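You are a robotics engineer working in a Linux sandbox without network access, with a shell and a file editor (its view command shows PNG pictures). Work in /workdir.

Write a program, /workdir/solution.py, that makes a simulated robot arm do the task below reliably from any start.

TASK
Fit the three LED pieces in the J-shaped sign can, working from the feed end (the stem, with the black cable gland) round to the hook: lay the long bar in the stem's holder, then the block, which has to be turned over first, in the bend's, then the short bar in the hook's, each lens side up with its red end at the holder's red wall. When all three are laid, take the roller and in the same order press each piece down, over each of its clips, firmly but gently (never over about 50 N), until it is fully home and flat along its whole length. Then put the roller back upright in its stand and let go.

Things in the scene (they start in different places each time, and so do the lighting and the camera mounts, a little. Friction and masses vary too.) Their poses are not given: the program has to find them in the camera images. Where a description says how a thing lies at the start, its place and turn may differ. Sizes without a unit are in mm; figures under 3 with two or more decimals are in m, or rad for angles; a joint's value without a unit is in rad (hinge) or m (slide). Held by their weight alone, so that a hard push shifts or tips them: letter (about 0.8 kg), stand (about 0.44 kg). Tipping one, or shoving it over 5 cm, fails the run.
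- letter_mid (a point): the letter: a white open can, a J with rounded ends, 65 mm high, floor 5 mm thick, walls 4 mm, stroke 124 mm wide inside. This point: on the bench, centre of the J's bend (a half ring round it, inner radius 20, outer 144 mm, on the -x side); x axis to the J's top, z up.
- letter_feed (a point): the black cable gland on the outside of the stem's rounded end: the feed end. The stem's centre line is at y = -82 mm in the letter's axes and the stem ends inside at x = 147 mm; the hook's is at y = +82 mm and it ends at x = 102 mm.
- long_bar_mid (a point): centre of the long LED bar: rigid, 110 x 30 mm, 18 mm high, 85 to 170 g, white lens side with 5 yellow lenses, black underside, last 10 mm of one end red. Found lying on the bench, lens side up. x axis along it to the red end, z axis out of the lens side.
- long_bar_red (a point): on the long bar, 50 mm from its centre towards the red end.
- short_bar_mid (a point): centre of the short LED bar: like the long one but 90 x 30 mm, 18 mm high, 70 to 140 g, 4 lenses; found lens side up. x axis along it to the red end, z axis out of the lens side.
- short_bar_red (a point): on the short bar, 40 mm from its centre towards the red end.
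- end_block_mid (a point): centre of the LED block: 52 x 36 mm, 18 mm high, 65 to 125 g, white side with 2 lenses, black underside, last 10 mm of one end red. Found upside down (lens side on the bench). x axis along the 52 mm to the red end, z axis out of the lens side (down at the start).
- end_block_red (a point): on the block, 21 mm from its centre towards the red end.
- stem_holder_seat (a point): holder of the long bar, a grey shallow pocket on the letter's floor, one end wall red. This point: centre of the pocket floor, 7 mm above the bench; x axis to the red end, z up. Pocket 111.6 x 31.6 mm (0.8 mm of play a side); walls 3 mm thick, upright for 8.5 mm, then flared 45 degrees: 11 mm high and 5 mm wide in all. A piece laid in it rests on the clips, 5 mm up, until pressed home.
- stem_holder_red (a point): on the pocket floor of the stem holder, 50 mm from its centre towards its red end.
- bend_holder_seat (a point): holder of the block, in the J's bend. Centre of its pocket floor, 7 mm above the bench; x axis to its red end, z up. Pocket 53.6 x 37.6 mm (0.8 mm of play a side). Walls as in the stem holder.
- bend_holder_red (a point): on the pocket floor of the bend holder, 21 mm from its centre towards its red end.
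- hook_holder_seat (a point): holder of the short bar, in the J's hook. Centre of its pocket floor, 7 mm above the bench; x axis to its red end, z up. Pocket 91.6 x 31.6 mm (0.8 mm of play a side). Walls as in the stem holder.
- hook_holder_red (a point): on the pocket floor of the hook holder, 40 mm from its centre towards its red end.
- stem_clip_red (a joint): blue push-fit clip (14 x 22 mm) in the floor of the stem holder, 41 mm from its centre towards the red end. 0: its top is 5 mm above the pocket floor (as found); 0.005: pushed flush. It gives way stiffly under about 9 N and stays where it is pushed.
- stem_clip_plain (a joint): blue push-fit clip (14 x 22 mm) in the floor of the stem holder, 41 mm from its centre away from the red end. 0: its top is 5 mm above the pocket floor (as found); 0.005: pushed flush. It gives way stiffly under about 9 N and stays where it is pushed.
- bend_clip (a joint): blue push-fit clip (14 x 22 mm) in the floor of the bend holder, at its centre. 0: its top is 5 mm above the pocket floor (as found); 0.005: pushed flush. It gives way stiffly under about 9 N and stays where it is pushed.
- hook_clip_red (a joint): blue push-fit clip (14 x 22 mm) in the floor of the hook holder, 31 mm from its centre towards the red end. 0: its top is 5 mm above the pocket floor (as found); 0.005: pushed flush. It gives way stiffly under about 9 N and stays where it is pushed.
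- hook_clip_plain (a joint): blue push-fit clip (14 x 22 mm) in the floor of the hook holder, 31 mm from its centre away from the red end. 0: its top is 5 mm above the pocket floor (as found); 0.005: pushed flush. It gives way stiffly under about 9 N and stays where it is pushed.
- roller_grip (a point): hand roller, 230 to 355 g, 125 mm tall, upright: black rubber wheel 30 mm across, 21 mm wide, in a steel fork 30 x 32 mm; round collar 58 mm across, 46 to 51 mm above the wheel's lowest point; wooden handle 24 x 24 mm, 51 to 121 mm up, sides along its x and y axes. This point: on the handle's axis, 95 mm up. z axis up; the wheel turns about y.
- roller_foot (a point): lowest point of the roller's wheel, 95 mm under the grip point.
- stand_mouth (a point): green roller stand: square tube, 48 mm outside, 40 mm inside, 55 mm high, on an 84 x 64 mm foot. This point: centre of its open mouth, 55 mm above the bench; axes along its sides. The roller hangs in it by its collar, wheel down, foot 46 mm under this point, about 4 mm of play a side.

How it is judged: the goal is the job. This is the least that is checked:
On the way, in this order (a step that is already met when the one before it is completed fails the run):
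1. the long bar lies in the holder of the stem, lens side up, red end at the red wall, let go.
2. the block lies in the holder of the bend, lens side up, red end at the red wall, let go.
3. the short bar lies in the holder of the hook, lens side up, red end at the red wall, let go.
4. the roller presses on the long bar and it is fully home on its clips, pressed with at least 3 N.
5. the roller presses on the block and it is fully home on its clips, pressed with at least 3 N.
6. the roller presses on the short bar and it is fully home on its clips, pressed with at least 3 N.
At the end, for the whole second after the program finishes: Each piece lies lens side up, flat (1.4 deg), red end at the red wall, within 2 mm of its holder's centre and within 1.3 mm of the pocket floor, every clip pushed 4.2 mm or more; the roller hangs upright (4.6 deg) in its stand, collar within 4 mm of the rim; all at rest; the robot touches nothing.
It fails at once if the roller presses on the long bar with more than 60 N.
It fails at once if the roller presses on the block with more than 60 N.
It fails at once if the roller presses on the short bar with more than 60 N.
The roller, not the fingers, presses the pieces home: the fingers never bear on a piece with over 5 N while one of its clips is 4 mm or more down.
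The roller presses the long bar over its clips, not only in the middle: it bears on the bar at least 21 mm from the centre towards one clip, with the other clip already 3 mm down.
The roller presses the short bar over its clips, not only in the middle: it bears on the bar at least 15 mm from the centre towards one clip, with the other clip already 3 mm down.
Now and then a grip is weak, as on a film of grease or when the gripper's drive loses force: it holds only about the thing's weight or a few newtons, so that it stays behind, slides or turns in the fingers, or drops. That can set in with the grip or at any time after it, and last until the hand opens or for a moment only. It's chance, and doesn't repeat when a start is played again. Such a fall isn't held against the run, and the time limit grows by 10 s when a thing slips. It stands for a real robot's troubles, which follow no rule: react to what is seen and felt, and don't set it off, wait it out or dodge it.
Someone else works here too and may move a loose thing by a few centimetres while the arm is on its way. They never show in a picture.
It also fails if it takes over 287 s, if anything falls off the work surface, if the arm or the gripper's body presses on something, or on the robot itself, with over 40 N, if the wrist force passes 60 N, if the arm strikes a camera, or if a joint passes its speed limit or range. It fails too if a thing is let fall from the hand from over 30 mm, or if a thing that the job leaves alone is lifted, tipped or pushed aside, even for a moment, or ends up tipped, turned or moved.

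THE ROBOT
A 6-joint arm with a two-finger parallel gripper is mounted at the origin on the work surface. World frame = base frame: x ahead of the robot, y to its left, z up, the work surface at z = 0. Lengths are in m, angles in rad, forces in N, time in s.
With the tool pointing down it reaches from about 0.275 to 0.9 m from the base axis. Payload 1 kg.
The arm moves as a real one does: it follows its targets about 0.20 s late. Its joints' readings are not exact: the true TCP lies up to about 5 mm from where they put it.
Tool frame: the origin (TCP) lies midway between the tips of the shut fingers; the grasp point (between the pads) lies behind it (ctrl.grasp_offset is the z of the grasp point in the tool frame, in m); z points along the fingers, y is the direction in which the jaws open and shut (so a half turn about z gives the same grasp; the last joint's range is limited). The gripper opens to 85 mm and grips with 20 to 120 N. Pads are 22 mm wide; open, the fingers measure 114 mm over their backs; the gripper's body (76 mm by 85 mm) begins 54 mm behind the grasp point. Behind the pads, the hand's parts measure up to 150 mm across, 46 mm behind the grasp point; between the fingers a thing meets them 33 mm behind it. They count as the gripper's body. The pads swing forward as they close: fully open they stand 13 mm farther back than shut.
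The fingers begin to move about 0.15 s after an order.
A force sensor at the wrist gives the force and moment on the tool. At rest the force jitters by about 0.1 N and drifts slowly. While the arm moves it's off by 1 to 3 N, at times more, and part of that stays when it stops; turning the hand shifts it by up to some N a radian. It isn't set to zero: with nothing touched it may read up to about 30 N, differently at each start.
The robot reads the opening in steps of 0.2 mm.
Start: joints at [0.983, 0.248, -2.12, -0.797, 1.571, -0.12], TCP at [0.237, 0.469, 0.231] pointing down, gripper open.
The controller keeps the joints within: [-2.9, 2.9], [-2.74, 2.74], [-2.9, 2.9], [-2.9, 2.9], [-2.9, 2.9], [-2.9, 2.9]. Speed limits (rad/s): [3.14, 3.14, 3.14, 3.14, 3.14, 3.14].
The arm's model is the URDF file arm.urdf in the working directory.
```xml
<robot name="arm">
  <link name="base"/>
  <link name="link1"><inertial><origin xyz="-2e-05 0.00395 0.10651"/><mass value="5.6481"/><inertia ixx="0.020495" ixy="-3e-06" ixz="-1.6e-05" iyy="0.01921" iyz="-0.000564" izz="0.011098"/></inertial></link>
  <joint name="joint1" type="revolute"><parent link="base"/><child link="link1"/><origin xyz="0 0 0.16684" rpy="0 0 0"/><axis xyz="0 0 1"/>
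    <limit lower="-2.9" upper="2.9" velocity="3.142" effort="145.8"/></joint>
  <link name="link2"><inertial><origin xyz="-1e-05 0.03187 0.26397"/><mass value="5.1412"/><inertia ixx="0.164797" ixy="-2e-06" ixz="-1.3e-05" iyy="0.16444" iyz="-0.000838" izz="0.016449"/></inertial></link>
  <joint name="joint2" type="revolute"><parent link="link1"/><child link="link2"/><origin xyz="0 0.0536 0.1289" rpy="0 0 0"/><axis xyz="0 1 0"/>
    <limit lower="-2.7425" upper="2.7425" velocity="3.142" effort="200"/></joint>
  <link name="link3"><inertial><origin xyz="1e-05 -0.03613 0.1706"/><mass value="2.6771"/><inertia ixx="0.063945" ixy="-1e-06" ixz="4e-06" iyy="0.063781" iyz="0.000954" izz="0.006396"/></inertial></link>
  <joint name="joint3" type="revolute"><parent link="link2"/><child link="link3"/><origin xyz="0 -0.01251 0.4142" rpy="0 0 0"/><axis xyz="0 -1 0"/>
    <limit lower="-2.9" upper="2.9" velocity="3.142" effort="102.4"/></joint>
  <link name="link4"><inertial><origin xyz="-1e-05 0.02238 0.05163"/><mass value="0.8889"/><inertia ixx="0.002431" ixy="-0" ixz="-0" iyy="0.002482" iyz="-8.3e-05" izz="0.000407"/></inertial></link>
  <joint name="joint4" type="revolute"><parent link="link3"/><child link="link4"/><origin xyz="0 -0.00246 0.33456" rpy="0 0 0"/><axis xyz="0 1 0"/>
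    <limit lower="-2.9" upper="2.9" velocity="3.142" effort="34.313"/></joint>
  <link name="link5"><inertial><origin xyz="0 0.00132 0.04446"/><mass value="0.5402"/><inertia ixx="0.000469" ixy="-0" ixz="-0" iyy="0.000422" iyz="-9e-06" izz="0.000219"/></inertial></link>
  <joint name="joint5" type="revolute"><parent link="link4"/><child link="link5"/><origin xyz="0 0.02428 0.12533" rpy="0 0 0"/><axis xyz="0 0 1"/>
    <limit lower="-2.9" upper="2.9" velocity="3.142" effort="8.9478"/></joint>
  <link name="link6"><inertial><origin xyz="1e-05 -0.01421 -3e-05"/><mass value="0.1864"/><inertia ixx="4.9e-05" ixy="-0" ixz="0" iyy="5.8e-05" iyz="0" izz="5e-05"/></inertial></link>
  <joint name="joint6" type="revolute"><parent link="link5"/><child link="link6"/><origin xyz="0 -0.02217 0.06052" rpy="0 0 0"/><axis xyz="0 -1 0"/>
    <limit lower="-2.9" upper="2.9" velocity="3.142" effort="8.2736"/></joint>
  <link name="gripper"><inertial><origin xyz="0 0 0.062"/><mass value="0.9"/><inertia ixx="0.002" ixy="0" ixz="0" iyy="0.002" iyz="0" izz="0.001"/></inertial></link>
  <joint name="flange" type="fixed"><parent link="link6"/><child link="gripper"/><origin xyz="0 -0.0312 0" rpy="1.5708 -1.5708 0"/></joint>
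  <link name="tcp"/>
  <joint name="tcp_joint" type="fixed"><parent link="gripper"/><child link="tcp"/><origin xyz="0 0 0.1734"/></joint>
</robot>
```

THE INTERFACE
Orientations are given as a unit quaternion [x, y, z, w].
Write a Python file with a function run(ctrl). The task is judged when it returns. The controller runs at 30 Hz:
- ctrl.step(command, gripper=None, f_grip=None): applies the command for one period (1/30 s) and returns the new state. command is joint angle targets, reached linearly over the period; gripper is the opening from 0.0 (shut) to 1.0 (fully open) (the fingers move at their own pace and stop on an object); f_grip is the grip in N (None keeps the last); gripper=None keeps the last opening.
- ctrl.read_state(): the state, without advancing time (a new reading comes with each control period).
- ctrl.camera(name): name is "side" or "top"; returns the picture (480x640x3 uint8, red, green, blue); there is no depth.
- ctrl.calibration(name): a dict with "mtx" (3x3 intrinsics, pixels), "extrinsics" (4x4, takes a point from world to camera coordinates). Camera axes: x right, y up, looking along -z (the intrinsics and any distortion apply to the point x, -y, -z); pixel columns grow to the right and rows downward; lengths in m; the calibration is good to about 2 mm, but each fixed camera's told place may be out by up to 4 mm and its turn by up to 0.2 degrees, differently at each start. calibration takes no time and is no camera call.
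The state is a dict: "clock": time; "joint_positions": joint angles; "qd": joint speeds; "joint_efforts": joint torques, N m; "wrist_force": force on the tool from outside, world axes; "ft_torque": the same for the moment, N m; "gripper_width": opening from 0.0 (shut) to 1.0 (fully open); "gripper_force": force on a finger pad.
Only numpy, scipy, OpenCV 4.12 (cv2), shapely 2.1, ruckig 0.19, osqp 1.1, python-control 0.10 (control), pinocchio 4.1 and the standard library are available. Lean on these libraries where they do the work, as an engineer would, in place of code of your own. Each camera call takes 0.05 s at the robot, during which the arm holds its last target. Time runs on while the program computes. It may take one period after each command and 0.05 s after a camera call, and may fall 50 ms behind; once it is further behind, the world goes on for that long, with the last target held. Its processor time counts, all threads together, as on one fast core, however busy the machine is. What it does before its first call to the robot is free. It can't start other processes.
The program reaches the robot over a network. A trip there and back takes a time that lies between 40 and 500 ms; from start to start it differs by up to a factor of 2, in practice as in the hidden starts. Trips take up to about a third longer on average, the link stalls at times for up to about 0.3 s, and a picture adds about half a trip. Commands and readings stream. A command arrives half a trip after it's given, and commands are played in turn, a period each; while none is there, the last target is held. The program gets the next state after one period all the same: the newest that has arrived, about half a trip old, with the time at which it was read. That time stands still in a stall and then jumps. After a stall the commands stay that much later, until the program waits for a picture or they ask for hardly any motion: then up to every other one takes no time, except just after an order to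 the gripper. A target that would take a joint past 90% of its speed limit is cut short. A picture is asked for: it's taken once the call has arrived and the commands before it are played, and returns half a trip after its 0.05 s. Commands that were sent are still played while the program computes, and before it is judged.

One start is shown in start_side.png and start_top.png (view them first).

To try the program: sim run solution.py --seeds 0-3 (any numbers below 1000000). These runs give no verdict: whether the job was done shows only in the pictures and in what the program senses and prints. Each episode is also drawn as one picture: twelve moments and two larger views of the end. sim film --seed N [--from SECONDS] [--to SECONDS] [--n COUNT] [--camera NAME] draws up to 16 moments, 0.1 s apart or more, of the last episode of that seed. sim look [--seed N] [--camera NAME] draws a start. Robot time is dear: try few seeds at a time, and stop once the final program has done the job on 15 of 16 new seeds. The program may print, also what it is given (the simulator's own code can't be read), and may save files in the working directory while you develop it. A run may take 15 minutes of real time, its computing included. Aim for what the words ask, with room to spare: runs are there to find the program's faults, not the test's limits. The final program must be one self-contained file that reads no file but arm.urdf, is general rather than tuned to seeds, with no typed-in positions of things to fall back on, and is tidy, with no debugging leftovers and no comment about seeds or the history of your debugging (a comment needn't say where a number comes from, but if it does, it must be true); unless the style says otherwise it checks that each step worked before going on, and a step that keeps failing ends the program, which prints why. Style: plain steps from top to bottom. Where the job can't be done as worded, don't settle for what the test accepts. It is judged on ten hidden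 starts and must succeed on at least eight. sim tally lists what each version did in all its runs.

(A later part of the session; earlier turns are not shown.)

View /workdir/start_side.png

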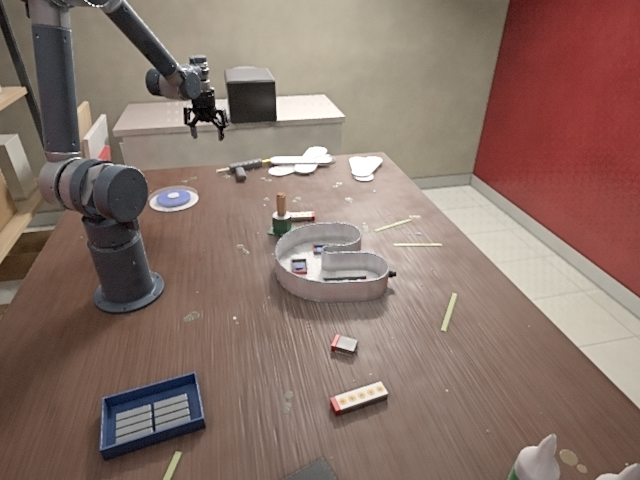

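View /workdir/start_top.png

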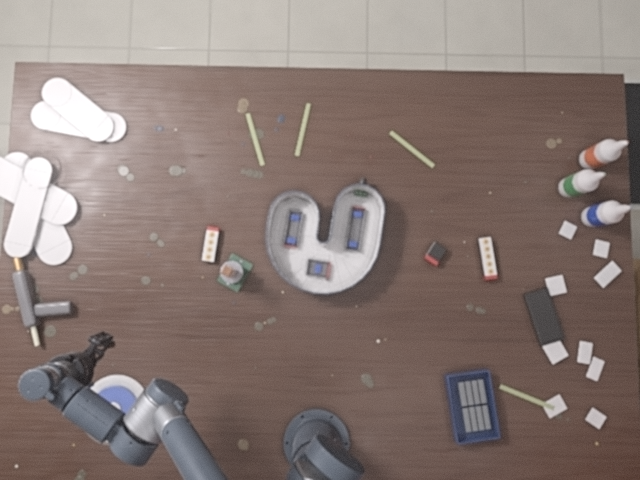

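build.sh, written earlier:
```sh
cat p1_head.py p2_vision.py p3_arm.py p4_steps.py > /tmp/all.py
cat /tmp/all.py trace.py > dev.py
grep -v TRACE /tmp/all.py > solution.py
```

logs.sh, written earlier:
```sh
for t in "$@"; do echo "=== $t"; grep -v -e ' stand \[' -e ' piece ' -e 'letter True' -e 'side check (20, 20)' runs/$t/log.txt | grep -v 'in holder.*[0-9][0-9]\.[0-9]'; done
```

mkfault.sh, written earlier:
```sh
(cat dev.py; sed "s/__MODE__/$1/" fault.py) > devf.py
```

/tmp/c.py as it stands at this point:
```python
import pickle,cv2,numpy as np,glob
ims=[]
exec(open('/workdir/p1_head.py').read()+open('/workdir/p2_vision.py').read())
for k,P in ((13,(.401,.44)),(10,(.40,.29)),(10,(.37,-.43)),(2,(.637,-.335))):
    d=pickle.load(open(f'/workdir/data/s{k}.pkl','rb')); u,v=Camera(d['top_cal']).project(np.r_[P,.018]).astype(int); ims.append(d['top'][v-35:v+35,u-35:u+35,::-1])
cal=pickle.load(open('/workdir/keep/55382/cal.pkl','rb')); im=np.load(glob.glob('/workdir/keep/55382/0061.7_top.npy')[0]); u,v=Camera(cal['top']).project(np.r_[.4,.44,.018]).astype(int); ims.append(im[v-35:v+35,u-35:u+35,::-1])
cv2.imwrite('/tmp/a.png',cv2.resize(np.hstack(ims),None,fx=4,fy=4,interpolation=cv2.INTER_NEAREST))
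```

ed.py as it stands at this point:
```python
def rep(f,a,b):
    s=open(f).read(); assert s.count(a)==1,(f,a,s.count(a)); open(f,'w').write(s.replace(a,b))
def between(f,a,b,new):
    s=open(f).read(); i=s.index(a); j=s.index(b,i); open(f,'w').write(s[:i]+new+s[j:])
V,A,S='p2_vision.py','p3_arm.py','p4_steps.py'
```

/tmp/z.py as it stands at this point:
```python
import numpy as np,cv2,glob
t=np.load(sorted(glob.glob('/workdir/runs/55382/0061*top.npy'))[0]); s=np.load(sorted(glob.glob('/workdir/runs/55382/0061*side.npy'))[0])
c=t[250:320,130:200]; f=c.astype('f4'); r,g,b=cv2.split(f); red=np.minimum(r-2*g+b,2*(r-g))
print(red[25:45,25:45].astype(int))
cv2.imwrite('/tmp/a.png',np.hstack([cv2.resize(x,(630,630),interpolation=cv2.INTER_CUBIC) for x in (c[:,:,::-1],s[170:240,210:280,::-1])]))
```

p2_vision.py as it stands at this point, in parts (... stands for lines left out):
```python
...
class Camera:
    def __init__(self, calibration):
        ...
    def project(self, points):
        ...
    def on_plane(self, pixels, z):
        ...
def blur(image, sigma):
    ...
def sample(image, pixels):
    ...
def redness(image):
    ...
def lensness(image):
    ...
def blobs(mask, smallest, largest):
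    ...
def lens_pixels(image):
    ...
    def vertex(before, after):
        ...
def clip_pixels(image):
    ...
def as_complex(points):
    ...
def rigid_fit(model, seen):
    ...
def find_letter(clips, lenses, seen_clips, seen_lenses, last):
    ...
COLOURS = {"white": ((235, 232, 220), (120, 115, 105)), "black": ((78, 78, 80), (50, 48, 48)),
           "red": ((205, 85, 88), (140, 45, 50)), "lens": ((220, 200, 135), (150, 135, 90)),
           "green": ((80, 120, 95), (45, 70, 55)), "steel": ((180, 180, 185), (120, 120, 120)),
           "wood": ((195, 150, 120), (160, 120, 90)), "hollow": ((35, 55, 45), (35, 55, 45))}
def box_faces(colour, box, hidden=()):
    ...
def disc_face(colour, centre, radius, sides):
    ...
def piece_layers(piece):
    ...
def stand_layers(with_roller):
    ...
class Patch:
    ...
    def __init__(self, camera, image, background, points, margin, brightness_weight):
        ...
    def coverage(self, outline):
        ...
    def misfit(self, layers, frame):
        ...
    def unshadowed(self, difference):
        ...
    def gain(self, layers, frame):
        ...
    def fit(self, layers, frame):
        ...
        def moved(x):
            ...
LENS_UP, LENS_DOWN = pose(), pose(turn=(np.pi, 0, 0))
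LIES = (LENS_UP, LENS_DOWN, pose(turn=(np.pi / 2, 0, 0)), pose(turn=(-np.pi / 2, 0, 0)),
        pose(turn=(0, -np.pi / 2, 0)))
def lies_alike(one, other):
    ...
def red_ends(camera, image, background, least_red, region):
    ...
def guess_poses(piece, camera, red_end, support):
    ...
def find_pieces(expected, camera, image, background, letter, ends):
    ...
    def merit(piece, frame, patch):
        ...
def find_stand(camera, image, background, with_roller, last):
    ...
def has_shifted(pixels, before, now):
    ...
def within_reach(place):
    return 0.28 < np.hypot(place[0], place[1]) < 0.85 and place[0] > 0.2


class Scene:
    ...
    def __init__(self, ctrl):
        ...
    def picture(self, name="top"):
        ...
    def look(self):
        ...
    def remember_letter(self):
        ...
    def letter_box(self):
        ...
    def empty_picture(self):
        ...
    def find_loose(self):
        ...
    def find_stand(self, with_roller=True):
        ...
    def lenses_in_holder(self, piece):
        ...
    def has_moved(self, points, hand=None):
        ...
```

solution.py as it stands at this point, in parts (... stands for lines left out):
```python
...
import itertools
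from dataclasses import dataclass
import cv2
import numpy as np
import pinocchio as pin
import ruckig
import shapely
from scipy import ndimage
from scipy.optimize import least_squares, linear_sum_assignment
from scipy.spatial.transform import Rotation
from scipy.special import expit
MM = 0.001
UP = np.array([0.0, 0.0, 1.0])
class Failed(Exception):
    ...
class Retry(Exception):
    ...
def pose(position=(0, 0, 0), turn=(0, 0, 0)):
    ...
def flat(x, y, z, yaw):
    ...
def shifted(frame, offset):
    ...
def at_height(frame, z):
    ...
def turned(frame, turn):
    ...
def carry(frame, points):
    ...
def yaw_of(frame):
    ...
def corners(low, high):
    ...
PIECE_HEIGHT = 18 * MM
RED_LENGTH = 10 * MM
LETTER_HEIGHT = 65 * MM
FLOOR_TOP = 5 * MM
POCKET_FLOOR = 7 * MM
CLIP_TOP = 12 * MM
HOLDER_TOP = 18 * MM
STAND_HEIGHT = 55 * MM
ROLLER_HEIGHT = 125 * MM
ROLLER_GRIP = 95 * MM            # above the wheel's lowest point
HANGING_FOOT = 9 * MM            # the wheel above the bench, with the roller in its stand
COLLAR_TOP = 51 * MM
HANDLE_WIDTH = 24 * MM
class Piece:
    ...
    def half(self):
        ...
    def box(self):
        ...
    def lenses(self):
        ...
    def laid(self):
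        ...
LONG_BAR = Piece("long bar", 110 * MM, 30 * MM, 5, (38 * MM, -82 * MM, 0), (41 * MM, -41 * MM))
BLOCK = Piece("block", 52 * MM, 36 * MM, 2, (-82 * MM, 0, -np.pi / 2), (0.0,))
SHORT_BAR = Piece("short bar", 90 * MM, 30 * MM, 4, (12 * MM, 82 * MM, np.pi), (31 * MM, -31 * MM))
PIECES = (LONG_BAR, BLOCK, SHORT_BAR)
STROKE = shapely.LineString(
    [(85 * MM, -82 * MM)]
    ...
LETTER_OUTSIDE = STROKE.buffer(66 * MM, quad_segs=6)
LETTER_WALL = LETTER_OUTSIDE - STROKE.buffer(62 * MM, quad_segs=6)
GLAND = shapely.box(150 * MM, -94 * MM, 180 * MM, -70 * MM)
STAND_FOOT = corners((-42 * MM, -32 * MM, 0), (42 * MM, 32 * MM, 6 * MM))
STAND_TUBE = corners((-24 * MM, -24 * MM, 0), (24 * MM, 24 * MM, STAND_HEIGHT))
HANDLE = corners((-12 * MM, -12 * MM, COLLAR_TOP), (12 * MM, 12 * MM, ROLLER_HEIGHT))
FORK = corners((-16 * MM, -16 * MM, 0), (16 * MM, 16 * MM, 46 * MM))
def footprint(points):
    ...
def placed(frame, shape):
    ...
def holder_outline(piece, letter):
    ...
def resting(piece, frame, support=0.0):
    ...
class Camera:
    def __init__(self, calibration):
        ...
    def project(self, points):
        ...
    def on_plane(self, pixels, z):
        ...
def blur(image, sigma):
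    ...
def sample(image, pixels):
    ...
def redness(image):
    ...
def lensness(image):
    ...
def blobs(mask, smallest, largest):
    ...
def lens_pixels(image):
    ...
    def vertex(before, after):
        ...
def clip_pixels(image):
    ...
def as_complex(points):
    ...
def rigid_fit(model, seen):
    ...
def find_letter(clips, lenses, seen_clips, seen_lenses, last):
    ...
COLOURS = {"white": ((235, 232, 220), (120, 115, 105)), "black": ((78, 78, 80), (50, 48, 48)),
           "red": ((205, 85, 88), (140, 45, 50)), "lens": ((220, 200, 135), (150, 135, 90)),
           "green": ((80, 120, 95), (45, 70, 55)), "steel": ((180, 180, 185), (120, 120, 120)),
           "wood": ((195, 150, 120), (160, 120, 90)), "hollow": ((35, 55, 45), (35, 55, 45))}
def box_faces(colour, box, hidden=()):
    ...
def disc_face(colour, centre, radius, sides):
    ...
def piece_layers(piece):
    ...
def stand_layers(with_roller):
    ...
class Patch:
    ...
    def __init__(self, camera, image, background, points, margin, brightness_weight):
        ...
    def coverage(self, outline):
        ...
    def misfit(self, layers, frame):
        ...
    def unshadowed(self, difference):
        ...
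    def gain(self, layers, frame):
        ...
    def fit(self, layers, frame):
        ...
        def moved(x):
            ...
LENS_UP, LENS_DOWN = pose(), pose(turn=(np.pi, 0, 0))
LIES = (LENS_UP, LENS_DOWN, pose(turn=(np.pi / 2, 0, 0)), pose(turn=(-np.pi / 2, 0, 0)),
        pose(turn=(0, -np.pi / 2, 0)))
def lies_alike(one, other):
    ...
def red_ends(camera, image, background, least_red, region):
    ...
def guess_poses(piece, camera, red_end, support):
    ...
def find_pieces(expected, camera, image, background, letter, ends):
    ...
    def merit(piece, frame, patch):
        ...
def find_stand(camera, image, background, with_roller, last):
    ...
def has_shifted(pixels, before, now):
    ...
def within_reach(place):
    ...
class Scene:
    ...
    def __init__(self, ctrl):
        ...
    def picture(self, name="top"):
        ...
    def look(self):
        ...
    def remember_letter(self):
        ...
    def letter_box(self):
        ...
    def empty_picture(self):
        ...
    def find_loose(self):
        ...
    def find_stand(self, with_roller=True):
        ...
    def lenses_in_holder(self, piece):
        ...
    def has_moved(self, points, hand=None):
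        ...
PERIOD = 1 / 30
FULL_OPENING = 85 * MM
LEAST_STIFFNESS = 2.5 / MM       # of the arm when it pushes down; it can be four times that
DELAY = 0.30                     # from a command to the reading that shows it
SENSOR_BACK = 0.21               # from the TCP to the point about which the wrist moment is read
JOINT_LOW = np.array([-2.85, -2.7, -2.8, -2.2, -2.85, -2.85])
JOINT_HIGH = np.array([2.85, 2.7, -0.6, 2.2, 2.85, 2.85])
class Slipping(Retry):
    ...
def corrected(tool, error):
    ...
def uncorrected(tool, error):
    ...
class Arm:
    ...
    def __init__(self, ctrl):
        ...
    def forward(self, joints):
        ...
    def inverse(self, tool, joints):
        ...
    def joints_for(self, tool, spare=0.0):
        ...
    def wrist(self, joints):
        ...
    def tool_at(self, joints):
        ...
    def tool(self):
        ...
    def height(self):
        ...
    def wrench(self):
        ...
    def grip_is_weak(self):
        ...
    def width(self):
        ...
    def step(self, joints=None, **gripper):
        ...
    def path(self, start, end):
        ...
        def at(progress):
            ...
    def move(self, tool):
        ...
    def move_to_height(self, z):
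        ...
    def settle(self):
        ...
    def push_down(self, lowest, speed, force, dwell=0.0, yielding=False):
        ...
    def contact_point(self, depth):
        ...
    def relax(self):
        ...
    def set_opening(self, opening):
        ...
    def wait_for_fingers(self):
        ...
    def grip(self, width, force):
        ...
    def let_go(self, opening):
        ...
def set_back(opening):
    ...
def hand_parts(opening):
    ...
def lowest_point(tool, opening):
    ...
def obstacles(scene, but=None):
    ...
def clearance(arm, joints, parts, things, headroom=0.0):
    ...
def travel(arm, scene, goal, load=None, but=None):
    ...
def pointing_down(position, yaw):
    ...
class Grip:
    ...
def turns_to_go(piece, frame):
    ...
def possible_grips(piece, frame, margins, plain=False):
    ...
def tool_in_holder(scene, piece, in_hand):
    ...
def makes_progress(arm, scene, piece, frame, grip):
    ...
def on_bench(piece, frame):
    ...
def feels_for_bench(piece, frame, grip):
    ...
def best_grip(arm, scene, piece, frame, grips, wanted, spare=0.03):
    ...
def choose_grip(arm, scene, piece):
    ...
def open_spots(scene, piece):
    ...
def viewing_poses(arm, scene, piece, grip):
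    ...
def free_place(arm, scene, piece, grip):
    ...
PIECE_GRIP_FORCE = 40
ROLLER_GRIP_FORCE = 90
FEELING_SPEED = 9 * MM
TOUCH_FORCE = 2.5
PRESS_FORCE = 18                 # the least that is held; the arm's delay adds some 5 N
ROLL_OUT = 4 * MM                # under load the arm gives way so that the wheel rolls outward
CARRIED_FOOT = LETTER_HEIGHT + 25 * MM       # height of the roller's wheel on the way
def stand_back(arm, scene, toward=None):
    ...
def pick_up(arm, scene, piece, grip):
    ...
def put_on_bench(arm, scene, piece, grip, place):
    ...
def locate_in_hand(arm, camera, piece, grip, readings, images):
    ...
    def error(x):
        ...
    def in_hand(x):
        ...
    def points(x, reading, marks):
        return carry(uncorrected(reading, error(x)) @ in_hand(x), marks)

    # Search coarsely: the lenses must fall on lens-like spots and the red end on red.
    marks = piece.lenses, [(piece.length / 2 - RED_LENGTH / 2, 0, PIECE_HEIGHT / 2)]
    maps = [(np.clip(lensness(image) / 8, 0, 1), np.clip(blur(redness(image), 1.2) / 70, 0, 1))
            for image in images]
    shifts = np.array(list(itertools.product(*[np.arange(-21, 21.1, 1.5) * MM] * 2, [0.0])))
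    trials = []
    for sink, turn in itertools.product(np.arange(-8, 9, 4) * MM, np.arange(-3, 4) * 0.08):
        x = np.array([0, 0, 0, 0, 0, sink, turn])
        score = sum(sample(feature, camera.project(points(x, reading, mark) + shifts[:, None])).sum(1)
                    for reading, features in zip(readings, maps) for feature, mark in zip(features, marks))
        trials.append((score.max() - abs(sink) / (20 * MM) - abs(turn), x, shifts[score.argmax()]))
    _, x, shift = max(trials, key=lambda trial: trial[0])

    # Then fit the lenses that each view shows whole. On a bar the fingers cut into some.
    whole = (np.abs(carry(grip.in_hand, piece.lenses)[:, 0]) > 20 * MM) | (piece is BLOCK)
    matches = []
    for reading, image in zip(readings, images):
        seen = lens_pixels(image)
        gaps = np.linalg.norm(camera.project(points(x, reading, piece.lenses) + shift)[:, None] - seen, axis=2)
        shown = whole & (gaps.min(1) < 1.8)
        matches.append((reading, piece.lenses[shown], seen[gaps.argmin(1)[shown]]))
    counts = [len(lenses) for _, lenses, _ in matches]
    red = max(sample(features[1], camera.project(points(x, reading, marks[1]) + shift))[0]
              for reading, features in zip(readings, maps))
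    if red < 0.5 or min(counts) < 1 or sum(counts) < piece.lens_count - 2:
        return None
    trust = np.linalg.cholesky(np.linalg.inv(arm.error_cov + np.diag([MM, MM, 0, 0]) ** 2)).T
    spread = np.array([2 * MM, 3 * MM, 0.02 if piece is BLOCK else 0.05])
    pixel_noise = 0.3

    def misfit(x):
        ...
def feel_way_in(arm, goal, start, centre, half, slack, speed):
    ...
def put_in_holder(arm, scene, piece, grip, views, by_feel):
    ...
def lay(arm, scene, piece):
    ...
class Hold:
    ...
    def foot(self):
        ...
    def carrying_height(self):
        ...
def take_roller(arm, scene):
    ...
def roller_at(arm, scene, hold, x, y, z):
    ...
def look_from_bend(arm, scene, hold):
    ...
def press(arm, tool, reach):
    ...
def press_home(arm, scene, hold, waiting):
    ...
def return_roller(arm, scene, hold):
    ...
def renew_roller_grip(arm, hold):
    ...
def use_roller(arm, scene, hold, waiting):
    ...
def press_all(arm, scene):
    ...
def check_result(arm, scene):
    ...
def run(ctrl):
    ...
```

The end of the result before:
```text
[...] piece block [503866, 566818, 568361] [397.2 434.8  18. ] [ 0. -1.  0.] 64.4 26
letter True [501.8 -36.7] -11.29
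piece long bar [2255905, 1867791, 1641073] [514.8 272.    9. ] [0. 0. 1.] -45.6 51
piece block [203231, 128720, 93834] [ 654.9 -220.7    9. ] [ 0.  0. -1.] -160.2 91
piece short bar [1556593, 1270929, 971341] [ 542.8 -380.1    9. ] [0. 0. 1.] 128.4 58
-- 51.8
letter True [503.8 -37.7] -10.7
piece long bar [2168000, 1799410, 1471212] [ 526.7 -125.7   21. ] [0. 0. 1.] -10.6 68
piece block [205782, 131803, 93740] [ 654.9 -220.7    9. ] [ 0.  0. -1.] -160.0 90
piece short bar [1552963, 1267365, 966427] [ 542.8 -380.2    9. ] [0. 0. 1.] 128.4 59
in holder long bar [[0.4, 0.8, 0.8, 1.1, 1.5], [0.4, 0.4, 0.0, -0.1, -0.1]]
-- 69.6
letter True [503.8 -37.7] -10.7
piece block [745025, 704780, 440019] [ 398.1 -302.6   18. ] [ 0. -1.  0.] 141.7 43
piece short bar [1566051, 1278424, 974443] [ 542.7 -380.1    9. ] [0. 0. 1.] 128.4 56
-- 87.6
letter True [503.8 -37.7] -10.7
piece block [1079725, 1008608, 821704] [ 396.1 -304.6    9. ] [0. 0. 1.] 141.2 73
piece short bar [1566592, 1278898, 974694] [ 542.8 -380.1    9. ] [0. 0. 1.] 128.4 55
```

```bash
cd /workdir && cat > mk3.py <<'E'
import pickle,sys,glob
exec(open('p1_head.py').read()+open('p2_vision.py').read())
TRACE=lambda *a:0
class C:
    def __init__(s,d): s.d=d
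    def calibration(s,n): return s.d[n+'_cal']
    def camera(s,n): return s.d[n]
ims=[]
for k in range(16):
    d=pickle.load(open(f'data/s{k}.pkl','rb')); sc=Scene(C(d)); sc.look()
    r=blur(redness(sc.image) - redness(sc.background), 0.8); out=[]
    for p in blobs(r>10,6,3000):
        P=sc.top.on_plane(p.mean(0),.018)[0]
        if within_reach(P): out.append('%d(%d,%d) max%d'%(len(p),P[0]*1e3,P[1]*1e3,r[p[:,1],p[:,0]].max()))
    print(k,out)
    if k in(1,8): ims.append(d['top'][:,:,::-1])
cv2.imwrite('/tmp/a.png',np.hstack(ims))
E
OMP_NUM_THREADS=1 python mk3.py
```

View /tmp/a.png

```text
0 ['104(561,330) max51', '152(534,-417) max59', '111(520,385) max56']
1 ['158(504,-430) max63', '17(533,243) max13', '97(469,-283) max42', '104(365,398) max53']
2 ['83(637,-334) max37', '124(578,335) max46', '96(423,442) max45']
3 ['117(637,272) max48', '104(520,-282) max48', '87(318,397) max43']
4 ['98(564,-336) max47', '107(377,-272) max53', '128(350,335) max53']
5 ['124(577,-338) max56', '106(545,255) max50', '145(436,-280) max61']
6 ['90(568,401) max38', '113(561,-295) max52', '143(392,285) max60']
7 ['139(523,370) max60', '117(508,-345) max58', '118(400,400) max59']
8 ['139(562,413) max62', '97(382,174) max50', '94(362,-301) max50']
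9 ['98(577,-281) max43', '87(471,308) max38', '129(450,378) max45']
10 ['139(575,313) max56', '77(439,283) max34', '69(362,-437) max31']
11 ['87(530,370) max42', '92(508,-487) max45', '136(382,-344) max57']
12 ['134(634,-231) max57', '91(550,233) max41', '96(516,-346) max43']
13 ['90(617,-281) max42', '85(543,310) max39', '78(400,454) max29']
14 ['105(503,478) max47', '112(494,358) max51', '152(363,-212) max68']
15 ['96(639,249) max42', '147(414,490) max60', '80(353,-415) max44']
```

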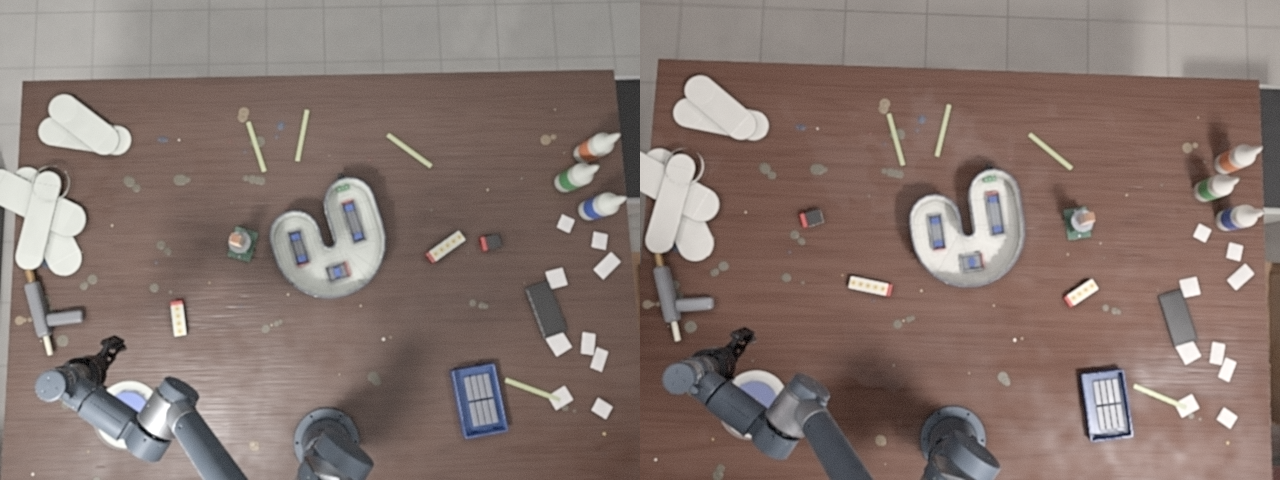

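```bash
cd /workdir && sed -i 's/return 0.28 < np.hypot(place\[0\], place\[1\]) < 0.85/return 0.28 < np.hypot(place[0], place[1]) < 0.81/' p2_vision.py && sh build.sh && rm -rf runs/* && sh mkfault.sh "side drop" && sim run devf.py --seeds 13 && sh mkfault.sh "renew" && sim run devf.py --seeds 14; sh logs.sh $(ls runs)
```

```text
seed 13: ran (215.97 s, 5.85 s of it while the program computed)
  peaks (forces smoothed over 0.04 s; joint_speed as a share of its limit): {'wrist_N': 21.21, 'joint_speed': 0.64}; upsets: ['long_bar was moved 32 mm at 3.2 s']
  printed:
    tag 55382
    4.2 Laying the long bar: it is no longer where it was seen.
    21.8 Laying the long bar: INJECTED side.
    46.5 The long bar lies in its holder.
    98.5 Laying the block: INJECTED drop.
    101.1 The block lies in its holder.
    119.0 Laying the short bar: INJECTED drop.
    144.5 The short bar lies in its holder.
    178.8 The long bar is pressed home.
    184.2 The block is pressed home.
    199.3 The short bar is pressed home.
    214.2 Done: the pieces are home and the roller is back in its stand.
seed 13 drawn, picture: /workdir/pics/film_32_13.png
1 run
seed 14: ran (231.04 s, 3.99 s of it while the program computed)
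  peaks (forces smoothed over 0.04 s; joint_speed as a share of its limit): {'wrist_N': 22.79, 'joint_speed': 0.58}
  printed:
    tag 30915
    25.2 The long bar lies in its holder.
    27.9 Laying the block: it is no longer where it was seen.
    85.9 The block lies in its holder.
    128.6 The short bar lies in its holder.
    157.6 Pressing: INJECTED.
    194.8 The long bar is pressed home.
    199.9 The block is pressed home.
    214.2 The short bar is pressed home.
    229.2 Done: the pieces are home and the roller is back in its stand.
seed 14 drawn, picture: /workdir/pics/film_33_14.png
1 run
=== 30915
   0.0 grip long bar True room 13.0 open 56 [ 0.  0. -1.] [ 0.46  0.92 -1.84 -1.19  1.57 -2.33]
   7.3   contact z -4.45 [-2.41, -1.37, 4.17, -0.18, 0.39, 0.05]
   7.3   dz -0.16 at [0.545 0.342]
   8.4   grip width 28.5 force 43.9
  14.1   show [3, 3] 0.83 [0. 0. 0. 0. 0. 0. 0.] [-13.5   3.    0. ]
  14.1   fit [ 4.6 -4.3 -2.8  0.2 -0.3  0.7  3.4] res [-0.06 -0.14  0.02  0.24  0.06  0.01 -0.08 -0.18  0.05  0.11  0.04 -0.06]
  14.1   error [ 4.6 -4.3 -0.2 -2.8  0.2] sd [1.5 1.8 3.4 2.9]
  20.2   contact z 23.24 [-2.14, 0.17, 2.88, 0.08, 0.32, 0.03]
  21.8   feel 3.26 0.99 at [-0.7 -0.2] caught [-1.02  2.6 ]
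  25.2 in holder long bar [[-0.4, 0.2, 0.0, 0.0, 0.4], [0.6, 0.7, 0.6, 0.9, 0.9]]
  25.2 ## The long bar lies in its holder.
  25.2 grip block True room 10.0 open 72 [-0.69  0.17 -0.71] [-0.6   0.78 -1.88 -0.34  1.32 -0.26]
  27.9 side check (7, 2) 0.54
  27.9 ## Laying the block: it is no longer where it was seen.
  29.8 grip block True room 10.0 open 72 [-0.69  0.17 -0.71] [-0.6   0.78 -1.88 -0.34  1.32 -0.26]
  32.4 side check (7, 2) 0.55
  36.4   grip width 50.6 force 42.2
  42.1   contact z 15.25 [-1.41, 0.27, 3.65, 0.5, -0.12, 0.16]
  42.1   put down, expected 13.5
  45.4 grip block True room 10.0 open 72 [-0.48 -0.52 -0.71] [-0.4   0.85 -2.26 -1.2   0.85 -1.08]
  53.2   grip width 50.0 force 41.4
  58.4   contact z 14.72 [-0.81, 0.58, 3.37, 0.34, -0.21, 0.12]
  58.4   put down, expected 10.5
  61.7 grip block True room 10.0 open 56 [-0. -0. -1.] [-0.74  0.87 -2.44 -1.74  1.57  0.01]
  69.0   contact z -4.82 [-1.41, 0.7, 3.66, 0.24, 0.21, 0.08]
  69.0   dz -0.70 at [ 0.367 -0.248]
  70.1   grip width 34.5 force 44.0
  75.3   show [2, 1] 0.98 [0. 0. 0. 0. 0. 0. 0.] [ 0. -3.  0.]
  75.3   fit [-1.4  1.3 -2.3 -0.1  0.3  0.8  5.9] res [-0.17 -0.2   0.24  0.13 -0.1   0.15]
  75.3   error [ 3.2 -3.1 -0.7 -5.1  0.1] sd [0.8 1.1 1.9 2.9]
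  82.3   contact z 19.50 [-0.25, 0.57, 4.34, 0.13, 0.06, -0.03]
  82.3   feel 0.08 0.08 at [0.2 0.4] caught [ 0.2  -0.06]
  85.9 in holder block [[0.1, 1.3], [-0.4, -0.1]]
  85.9 ## The block lies in its holder.
  85.9 grip short bar False room 10.0 open 50 [ 0. -0. -1.] [ 0.66  0.93 -1.8  -1.17  1.57 -0.02]
  93.6   contact z -2.53 [-1.83, -1.81, 2.84, -0.29, 0.4, 0.07]
  93.6   dz -0.12 at [0.471 0.453]
  94.6   grip width 28.5 force 43.7
 100.0   contact z 7.59 [-0.86, -0.25, 2.52, -0.16, 0.15, -0.01]
 100.0   put down, expected 8.0
 103.4 grip short bar True room 10.0 open 50 [-0.  0. -1.] [ 0.67  0.93 -1.81 -1.17  1.57 -2.63]
 111.3   contact z -3.12 [-1.8, -1.73, 2.76, -0.24, 0.34, 0.05]
 111.3   dz -0.13 at [0.462 0.457]
 112.4   grip width 28.5 force 43.6
 118.2   show [2, 2] 0.56 [0. 0. 0. 0. 0. 0. 0.] [-1.5  0.   0. ]
 118.2   fit [ 0.5  0.4 -0.7  0.2 -0.5  0.7 -7. ] res [-0.04 -0.16  0.01  0.13  0.07 -0.04 -0.04  0.05]
 118.2   error [ 3.7 -2.7 -0.1 -5.8  0.3] sd [0.8 1.  1.4 2.9]
 125.3   contact z 19.59 [-0.81, 0.09, 2.71, -0.01, 0.28, -0.01]
 125.3   feel -0.43 -0.43 at [0.2 0.2] caught [-0.87  0.16]
 128.6 in holder short bar [[-1.1, -1.0, -0.6, -0.3], [-0.1, -0.1, 0.3, 0.1]]
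 128.6 ## The short bar lies in its holder.
 137.2   grip width 22.9 force 88.1
 147.0   contact z 81.15 [-2.24, 5.63, 24.24, 1.55, 0.49, 0.04]
 147.0   press -0.15 [5.9 0.8]
 152.5   contact z 101.83 [-0.35, 3.52, 20.9, 0.97, -0.01, 0.01]
 152.5   press 0.68 [7.7 1.1]
 157.6   contact z 101.37 [-2.25, 5.37, 23.19, 1.49, 0.49, 0.04]
 157.6   press 0.23 [6.4 0.8]
 157.6 ## Pressing: INJECTED.
 162.7   contact z 101.62 [-1.15, 0.78, 3.07, 0.21, 0.24, 0.01]
 168.2   contact z 75.80 [-0.02, 0.3, 2.85, 0.08, 0.04, 0.01]
 169.4   grip width 22.9 force 87.7
 178.6   contact z 79.11 [-2.07, 5.69, 23.13, 1.46, 0.45, 0.03]
 178.6   press -2.19 [5.7 0.9]
 184.0   contact z 99.40 [-1.39, 3.57, 20.82, 0.98, 0.31, 0.02]
 184.0   press 0.28 [6.6 1.2]
 189.2   contact z 99.30 [-2.35, 5.56, 22.9, 1.52, 0.44, 0.04]
 189.2   press 0.18 [6.5 1. ]
 194.3   contact z 99.39 [-1.49, 3.61, 21.23, 1.01, 0.32, 0.01]
 194.3   press 0.28 [6.7 1.3]
 194.8 ## The long bar is pressed home.
 199.4   contact z 99.14 [-1.95, 3.86, 22.86, 1.01, 0.32, 0.04]
 199.4   press 0.03 [6.3 1.1]
 199.9 ## The block is pressed home.
 204.0   contact z 100.41 [-2.9, 1.55, 23.08, 0.38, 0.67, -0.0]
 204.0   press 1.3 [6.2 1. ]
 208.8   contact z 99.32 [-0.85, 1.11, 22.07, 0.36, 0.13, -0.01]
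 208.8   press 0.21 [7.  1.3]
 213.7   contact z 99.22 [-1.69, 2.31, 22.38, 0.63, 0.24, 0.02]
 213.7   press 0.11 [6.6 1.2]
 214.2 ## The short bar is pressed home.
 225.8   contact z 84.21 [-0.75, 0.43, 3.3, 0.16, 0.29, -0.0]
 225.8   feel 1.10 1.10 at [ 0.  -0.1] caught [-0.34  1.86]
 229.2 in holder long bar [[-0.2, -0.1, -0.1, 0.1, 0.3], [0.8, 1.0, 1.0, 1.1, 1.2]]
 229.2 in holder block [[-0.2, 0.7], [0.1, 0.1]]
 229.2 in holder short bar [[-0.9, -1.1, -0.7, -0.5], [0.3, 0.5, 0.3, 0.5]]
 229.2 ## Done: the pieces are home and the roller is back in its stand.
=== 55382
   0.0 grip long bar True room 12.7 open 56 [-0.  0. -1.] [-0.46  1.   -1.59 -1.02  1.57  2.19]
   4.2 side check (18, 29) 0.94
   4.2 ## Laying the long bar: it is no longer where it was seen.
   6.5 grip long bar True room 13.0 open 56 [-0.  0. -1.] [-0.5   0.99 -1.61 -1.03  1.57  2.14]
  14.6   contact z -4.31 [-2.2, 0.97, 3.26, 0.25, 0.45, -0.01]
  14.6   dz -0.03 at [ 0.647 -0.286]
  15.7   grip width 28.5 force 44.1
  21.8 ## Laying the long bar: INJECTED side.
  23.7 grip long bar True room 13.0 open 56 [-0. -0. -1.] [-0.69  0.86 -2.45 -1.74  1.57 -0.65]
  31.1   contact z -4.95 [-1.28, 0.51, 3.32, 0.17, 0.18, 0.02]
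  31.1   dz -0.69 at [ 0.384 -0.233]
  32.1   grip width 28.5 force 44.2
  36.5   show [3, 3] 0.69 [0. 0. 0. 0. 0. 0. 0.] [ 0.  10.5  0. ]
  36.5   fit [-3.4 -6.7 -3.7  0.7 -0.8  1.4 -2.3] res [-0.08 -0.07 -0.15  0.17  0.21  0.01  0.02 -0.35 -0.11  0.23  0.17 -0.01]
  36.5   error [-3.4 -6.7 -0.7 -3.7  0.7] sd [4.2 2.8 3.5 2.9]
  42.5   contact z 23.91 [-0.2, 1.31, 2.52, 0.24, 0.18, -0.08]
  43.0   feel 3.89 1.25 at [-0.2 -0.4] caught [-0.88  1.54]
  46.5 in holder long bar [[-0.5, -0.6, -0.1, -0.4, 0.1], [-1.4, -0.9, -1.0, -0.7, -0.4]]
  46.5 ## The long bar lies in its holder.
  46.5 grip block True room 10.0 open 72 [-0.7  -0.06 -0.71] [ 0.57  0.96 -1.43 -0.1   1.91  0.36]
  53.9   grip width 50.6 force 44.8
  59.5   contact z 15.96 [-0.71, -0.26, 2.89, -0.17, -0.32, -0.05]
  59.5   put down, expected 13.5
  63.0 grip block True room 10.0 open 72 [-0.63  0.32 -0.71] [ 0.43  0.89 -1.71 -0.47  2.16  0.73]
  71.2   grip width 49.7 force 41.3
  76.2   contact z 16.09 [-0.63, -0.22, 2.58, -0.16, -0.26, -0.06]
  76.2   put down, expected 10.5
  79.6 grip block True room 10.0 open 56 [-0.  0. -1.] [ 0.66  0.88 -2.04 -1.35  1.57  2.71]
  86.8   contact z -3.89 [-2.5, -1.84, 5.56, -0.44, 0.58, 0.06]
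  86.8   dz -0.30 at [0.422 0.412]
  87.8   grip width 34.5 force 44.1
  94.2   show [2, 2] 0.79 [ 0.  0.  0.  0.  0.  0. 80.] [ 1.5 -4.5  0. ]
  94.2   fit [-2.   2.6 -1.3 -0.  -1.   0.3  1.5] res [-0.22  0.03  0.17 -0.04 -0.27 -0.1   0.23  0.09]
  94.2   error [-5.4 -4.1 -0.3 -5.   0.7] sd [1.2 1.6 2.6 2.9]
  98.5 ## Laying the block: INJECTED drop.
 101.1 in holder block [[0.5, 1.1], [-0.9, -0.4]]
 101.1 ## The block lies in its holder.
 101.1 grip short bar True room 10.0 open 50 [-0. -0. -1.] [ 0.34  0.9  -1.92 -1.25  1.57  1.41]
 109.3   contact z -3.02 [-1.73, -0.73, 3.52, -0.15, 0.41, 0.0]
 109.3   dz -0.21 at [0.564 0.273]
 110.4   grip width 28.5 force 43.6
 115.1   show [2, 2] 0.53 [0. 0. 0. 0. 0. 0. 0.] [0.  1.5 0. ]
 115.1   fit [ 0.  -0.1 -0.1  0.1 -0.1  0.8 -1.5] res [ 0.06  0.07 -0.04  0.01  0.04 -0.08 -0.03 -0.01]
 115.1   error [-5.4 -4.2 -0.2 -5.1  0.9] sd [1.4 1.4 2.6 2.9]
 119.0 ## Laying the short bar: INJECTED drop.
 121.7 in holder short bar [[-4.9, -4.4, -4.1, -3.4], [-1.2, -0.8, 0.1, 0.7]]
 121.7 grip short bar True room 10.0 open 50 [-0. -0. -1.] [-0.02  0.86 -1.98 -1.27  1.57  0.1 ]
 128.5   grip width 28.6 force 42.4
 133.8   show [2, 2] 0.58 [ 0.  0.  0.  0.  0.  0. 80.] [1.5 0.  0. ]
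 133.8   fit [-0.3  0.2 -0.4  0.5  0.8 -1.6 58.6] res [ 0.23 -0.11 -0.25  0.08  0.05 -0.05 -0.05  0.15]
 133.8   error [-5.7 -4.  -0.2 -5.5  1.4] sd [1.4 1.5 2.5 2.8]
 141.0   contact z 17.75 [-1.47, -0.28, 2.84, 0.01, 0.4, 0.0]
 141.0   feel -2.29 -2.29 at [ 0.3 -0.1] caught [-0.47 -1.31]
 144.5 in holder short bar [[-0.8, -0.9, -0.6, -0.2], [-0.3, -0.2, -0.2, -0.2]]
 144.5 ## The short bar lies in its holder.
 152.5   grip width 22.9 force 88.6
 162.2   contact z 81.26 [-0.69, 1.92, 22.89, 0.44, 0.05, -0.0]
 162.2   press -0.04 [ 6.3 -1. ]
 167.7   contact z 101.93 [0.3, 1.39, 20.3, 0.32, -0.26, 0.03]
 167.7   press 0.66 [ 7.6 -1.2]
 172.9   contact z 101.50 [-0.74, 1.77, 21.74, 0.48, 0.07, 0.03]
 172.9   press 0.24 [ 6.7 -1.1]
 178.3   contact z 101.55 [-0.64, 1.51, 20.91, 0.42, 0.06, 0.0]
 178.3   press 0.29 [ 6.7 -1.1]
 178.8 ## The long bar is pressed home.
 183.7   contact z 101.36 [-1.02, 0.46, 21.93, 0.04, 0.11, -0.0]
 183.7   press 0.1 [ 6.5 -0.9]
 184.2 ## The block is pressed home.
 188.5   contact z 102.66 [-2.67, -0.73, 22.53, -0.25, 0.61, -0.01]
 188.5   press 1.4 [ 6.4 -0.6]
 193.6   contact z 101.58 [-0.88, -1.05, 19.53, -0.34, 0.11, 0.0]
 193.6   press 0.32 [ 6.4 -0.7]
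 198.8   contact z 101.50 [-0.96, -1.14, 19.9, -0.35, 0.18, -0.01]
 198.8   press 0.24 [ 6.1 -0.7]
 199.3 ## The short bar is pressed home.
 210.9   contact z 86.00 [-0.27, 0.59, 2.97, 0.09, 0.13, -0.02]
 210.9   feel 0.74 0.74 at [ 0.4 -0.4] caught [1.62 1.21]
 214.2 in holder long bar [[-0.3, -0.4, -0.2, -0.4, 0.3], [-1.2, -0.8, -0.8, -0.3, -0.3]]
 214.2 in holder block [[0.0, 1.0], [-0.3, 0.3]]
 214.2 in holder short bar [[-0.7, -1.2, -0.3, -0.3], [-0.1, -0.0, -0.1, 0.0]]
 214.2 ## Done: the pieces are home and the roller is back in its stand.
```

```bash
cd /workdir && sed -i 's/if red < 0.5 or/if red < 0.25 or/' p4_steps.py && sh build.sh && cat > mk4.py <<'E'
import pickle,sys,glob
exec(open('p1_head.py').read()+open('p2_vision.py').read())
TRACE=lambda *a:0
class C:
    def __init__(s,d): s.d=d
    def calibration(s,n): return s.d[n+'_cal']
    def camera(s,n): return s.d[n]
for k in range(16):
    d=pickle.load(open(f'data/s{k}.pkl','rb')); sc=Scene(C(d)); sc.look(); R=blur(redness(sc.image),.8); o=[]
    cl=sc.top.on_plane(clip_pixels(sc.image),CLIP_TOP); e=[]
    for p in PIECES:
        T=sc.letter@p.laid
        o.append([int(sample(R,sc.top.project(carry(T,[(s*(p.length/2+.003),y,-.004) for y in (-.008,0,.008)]))).mean()) for s in (1,-1)])
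        for c in p.clips: e.append(round(1e3*np.linalg.norm((cl-carry(T,(c,0,0)))[:,:2],axis=1).min(),1))
    print(k,o,e)
E
OMP_NUM_THREADS=1 python mk4.py; awk 'length>110{print FILENAME":"FNR": "length}' solution.py | wc -l; awk 'length>100' solution.py | wc -l; wc -l solution.py; python -m pyflakes solution.py
```

```bash
cd /workdir && rm -rf runs/*; sh mkfault.sh "off" && sim run devf.py --seeds 12; sh logs.sh $(ls runs) | grep -v "press\|contact"
```

```text
0 [[29, -1], [25, 0], [24, -1]] [np.float64(0.0), np.float64(0.2), np.float64(0.4), np.float64(0.1), np.float64(0.2)]
1 [[26, -5], [26, -3], [22, -4]] [np.float64(0.4), np.float64(0.3), np.float64(0.5), np.float64(0.1), np.float64(0.2)]
2 [[25, 1], [26, 3], [22, 1]] [np.float64(0.2), np.float64(0.2), np.float64(0.4), np.float64(0.4), np.float64(0.2)]
3 [[26, -1], [25, 0], [20, 0]] [np.float64(0.3), np.float64(0.3), np.float64(0.7), np.float64(0.2), np.float64(0.4)]
4 [[35, 0], [23, 2], [23, 0]] [np.float64(0.7), np.float64(0.4), np.float64(0.5), np.float64(0.6), np.float64(0.1)]
5 [[29, 0], [29, 2], [26, 0]] [np.float64(0.4), np.float64(0.2), np.float64(0.4), np.float64(0.1), np.float64(0.2)]
6 [[23, 0], [17, 1], [19, 0]] [np.float64(0.2), np.float64(0.2), np.float64(0.3), np.float64(0.2), np.float64(0.3)]
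7 [[33, -4], [28, -2], [33, -3]] [np.float64(0.3), np.float64(0.2), np.float64(0.1), np.float64(0.2), np.float64(0.1)]
8 [[35, -1], [22, 0], [24, -1]] [np.float64(0.2), np.float64(0.1), np.float64(0.1), np.float64(0.1), np.float64(0.2)]
9 [[23, 3], [25, 3], [21, 2]] [np.float64(0.1), np.float64(0.2), np.float64(0.4), np.float64(0.3), np.float64(0.1)]
10 [[30, 1], [20, 3], [24, 1]] [np.float64(0.4), np.float64(0.2), np.float64(0.2), np.float64(0.1), np.float64(0.2)]
11 [[25, -4], [17, -1], [19, -3]] [np.float64(0.1), np.float64(0.2), np.float64(0.2), np.float64(0.1), np.float64(0.1)]
12 [[21, -4], [18, -2], [24, -4]] [np.float64(0.4), np.float64(0.1), np.float64(0.4), np.float64(0.3), np.float64(0.1)]
13 [[28, 2], [30, 4], [25, 3]] [np.float64(0.1), np.float64(0.1), np.float64(0.3), np.float64(0.2), np.float64(0.1)]
14 [[27, 0], [25, 1], [30, 0]] [np.float64(0.0), np.float64(0.1), np.float64(0.1), np.float64(0.1), np.float64(0.2)]
15 [[25, 3], [21, 4], [25, 4]] [np.float64(0.2), np.float64(0.1), np.float64(0.2), np.float64(0.2), np.float64(0.1)]
7
42
1487 solution.py
```

```text
seed 12: ran (221.04 s, 3.19 s of it while the program computed)
  peaks (forces smoothed over 0.04 s; joint_speed as a share of its limit): {'wrist_N': 21.97, 'joint_speed': 0.6}
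  printed:
    tag 41567
    29.6 The long bar lies in its holder.
    96.7 The block lies in its holder.
    133.2 The short bar lies in its holder.
    141.5 Pressing: the grip went weak.
    176.6 The long bar is pressed home.
    181.7 The block is pressed home.
    196.0 The short bar is pressed home.
    199.5 Pressing: the stand is no longer where it was seen.
    219.2 Done: the pieces are home and the roller is back in its stand.
seed 12 drawn, picture: /workdir/pics/film_34_12.png
1 run
=== 41567
   0.0 grip long bar True room 13.0 open 56 [-0. -0. -1.] [ 0.38  0.88 -2.04 -1.35  1.57  1.17]
   7.8   dz -0.29 at [0.515 0.272]
   8.9   grip width 28.5 force 43.7
  13.7   show [3, 3] 0.53 [0. 0. 0. 0. 0. 0. 0.] [1.5 9.  0. ]
  13.7   fit [ 2.6 -3.6 -2.8  0.5 -0.   0.5  1.7] res [-0.18 -0.1   0.09  0.13  0.01 -0.19 -0.08 -0.08  0.17  0.4   0.03 -0.18]
  13.7   error [ 2.6 -3.6 -0.3 -2.8  0.5] sd [2.  2.2 3.4 2.9]
  19.6   feel 5.06 4.68 at [0.9 0. ] caught [0.45 0.94]
  22.3   feel 5.10 4.17 at [-0. -3.] caught [ 1.09 -0.49]
  26.3   feel -0.16 -0.16 at [-3.2 -3. ] caught [ 0.81 -0.37]
  29.6 in holder long bar [[1.1, 1.4, 1.6, 1.2, 1.8], [0.9, 1.1, 1.0, 1.1, 1.1]]
  29.6 ## The long bar lies in its holder.
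  29.6 grip block True room 10.0 open 72 [-0.24  0.66 -0.71] [-0.56  1.14 -1.03  0.07  2.02  0.51]
  37.3   grip width 51.9 force 41.1
  43.7   put down, expected 13.5
  46.9 grip block True room 10.0 open 72 [ 0.44  0.55 -0.71] [-1.09  0.83 -2.18 -1.05  2.27  1.01]
  54.9   grip width 50.6 force 47.0
  61.3   put down, expected 10.5
  65.0 grip block True room 10.0 open 56 [-0. -0. -1.] [-0.79  0.85 -2.28 -1.56  1.57 -0.11]
  72.5   dz -0.50 at [ 0.396 -0.305]
  73.6   grip width 34.5 force 44.0
  78.9   show [1, 1] 0.99 [ 0.  0.  0.  0.  0.  0. 80.] [0.  1.5 0. ]
  78.9   fit [-0.7 -1.7  1.   0.1  1.1  0.3 -2.3] res [ 0.06 -0.    0.01  0.04]
  78.9   error [ 1.9 -5.3 -0.5 -1.8  0.6] sd [1.1 1.4 2.1 2.9]
  84.5   feel 5.50 5.36 at [0.  0.7] caught [-0.46  0.74]
  87.0   feel 5.34 5.01 at [-0.  -2.9] caught [-0.96  0.15]
  90.8   feel 3.28 3.00 at [ 3.5 -2.6] caught [-0.41  0.56]
  93.5   feel 3.17 1.22 at [ 4.5 -4.5] caught [ 0.21 -1.25]
  96.7 in holder block [[-0.3, 0.8], [0.0, 0.3]]
  96.7 ## The block lies in its holder.
  96.7 grip short bar True room 10.0 open 50 [-0. -0. -1.] [-0.71  0.95 -1.76 -1.13  1.57  0.19]
 104.5   dz -0.11 at [ 0.543 -0.38 ]
 105.5   grip width 28.5 force 43.6
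 110.1   show [2, 2] 0.53 [0. 0. 0. 0. 0. 0. 0.] [1.5 0.  0. ]
 110.1   fit [-0.5 -0.6 -0.2  0.2  0.8  0.4 -3.1] res [ 0.08  0.01 -0.   -0.06  0.03  0.08 -0.08  0.03]
 110.1   error [ 1.4 -5.8 -0.1 -2.   0.8] sd [1.1 1.3 2.  2.9]
 116.1   feel 5.10 4.96 at [ 0.9 -0.1] caught [0.   0.43]
 119.8   feel 4.54 3.82 at [ 1.3 -3.4] caught [0.87 0.48]
 123.4   feel 3.54 3.17 at [-1.6 -3.3] caught [0.37 0.25]
 126.8   feel 2.95 2.65 at [-2.8 -3.7] caught [-0.12  0.74]
 130.0   feel -0.63 -0.63 at [-3.  -4.5] caught [-0.05  1.19]
 133.2 in holder short bar [[-1.5, -1.1, -0.8, -0.7], [-0.1, 0.4, 0.3, 0.6]]
 133.2 ## The short bar lies in its holder.
 141.3   grip width 22.9 force 88.2
 141.5 !! weak grip 62.4
 141.5 ## Pressing: the grip went weak.
 144.2 !! weak over 53.6
 150.9   grip width 22.9 force 88.1
 199.5 side check (15, 17) 0.35
 199.5 ## Pressing: the stand is no longer where it was seen.
 203.8 side check (20, 10) 0.37
 207.5   feel 39.03 38.89 at [1.2 0.7] caught [1.12 0.09]
 209.8   feel 38.94 38.82 at [-1.4  1. ] caught [1.32 0.1 ]
 215.9   feel 0.96 0.96 at [-5.3  0.5] caught [ 0.02 -0.5 ]
 219.2 in holder long bar [[1.1, 1.4, 1.3, 1.5, 1.7], [1.1, 1.2, 1.3, 1.3, 1.7]]
 219.2 in holder block [[-0.4, 0.6], [1.0, 1.0]]
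 219.2 in holder short bar [[-1.4, -0.9, -1.1, -0.6], [0.4, 0.7, 0.6, 0.9]]
 219.2 ## Done: the pieces are home and the roller is back in its stand.
```

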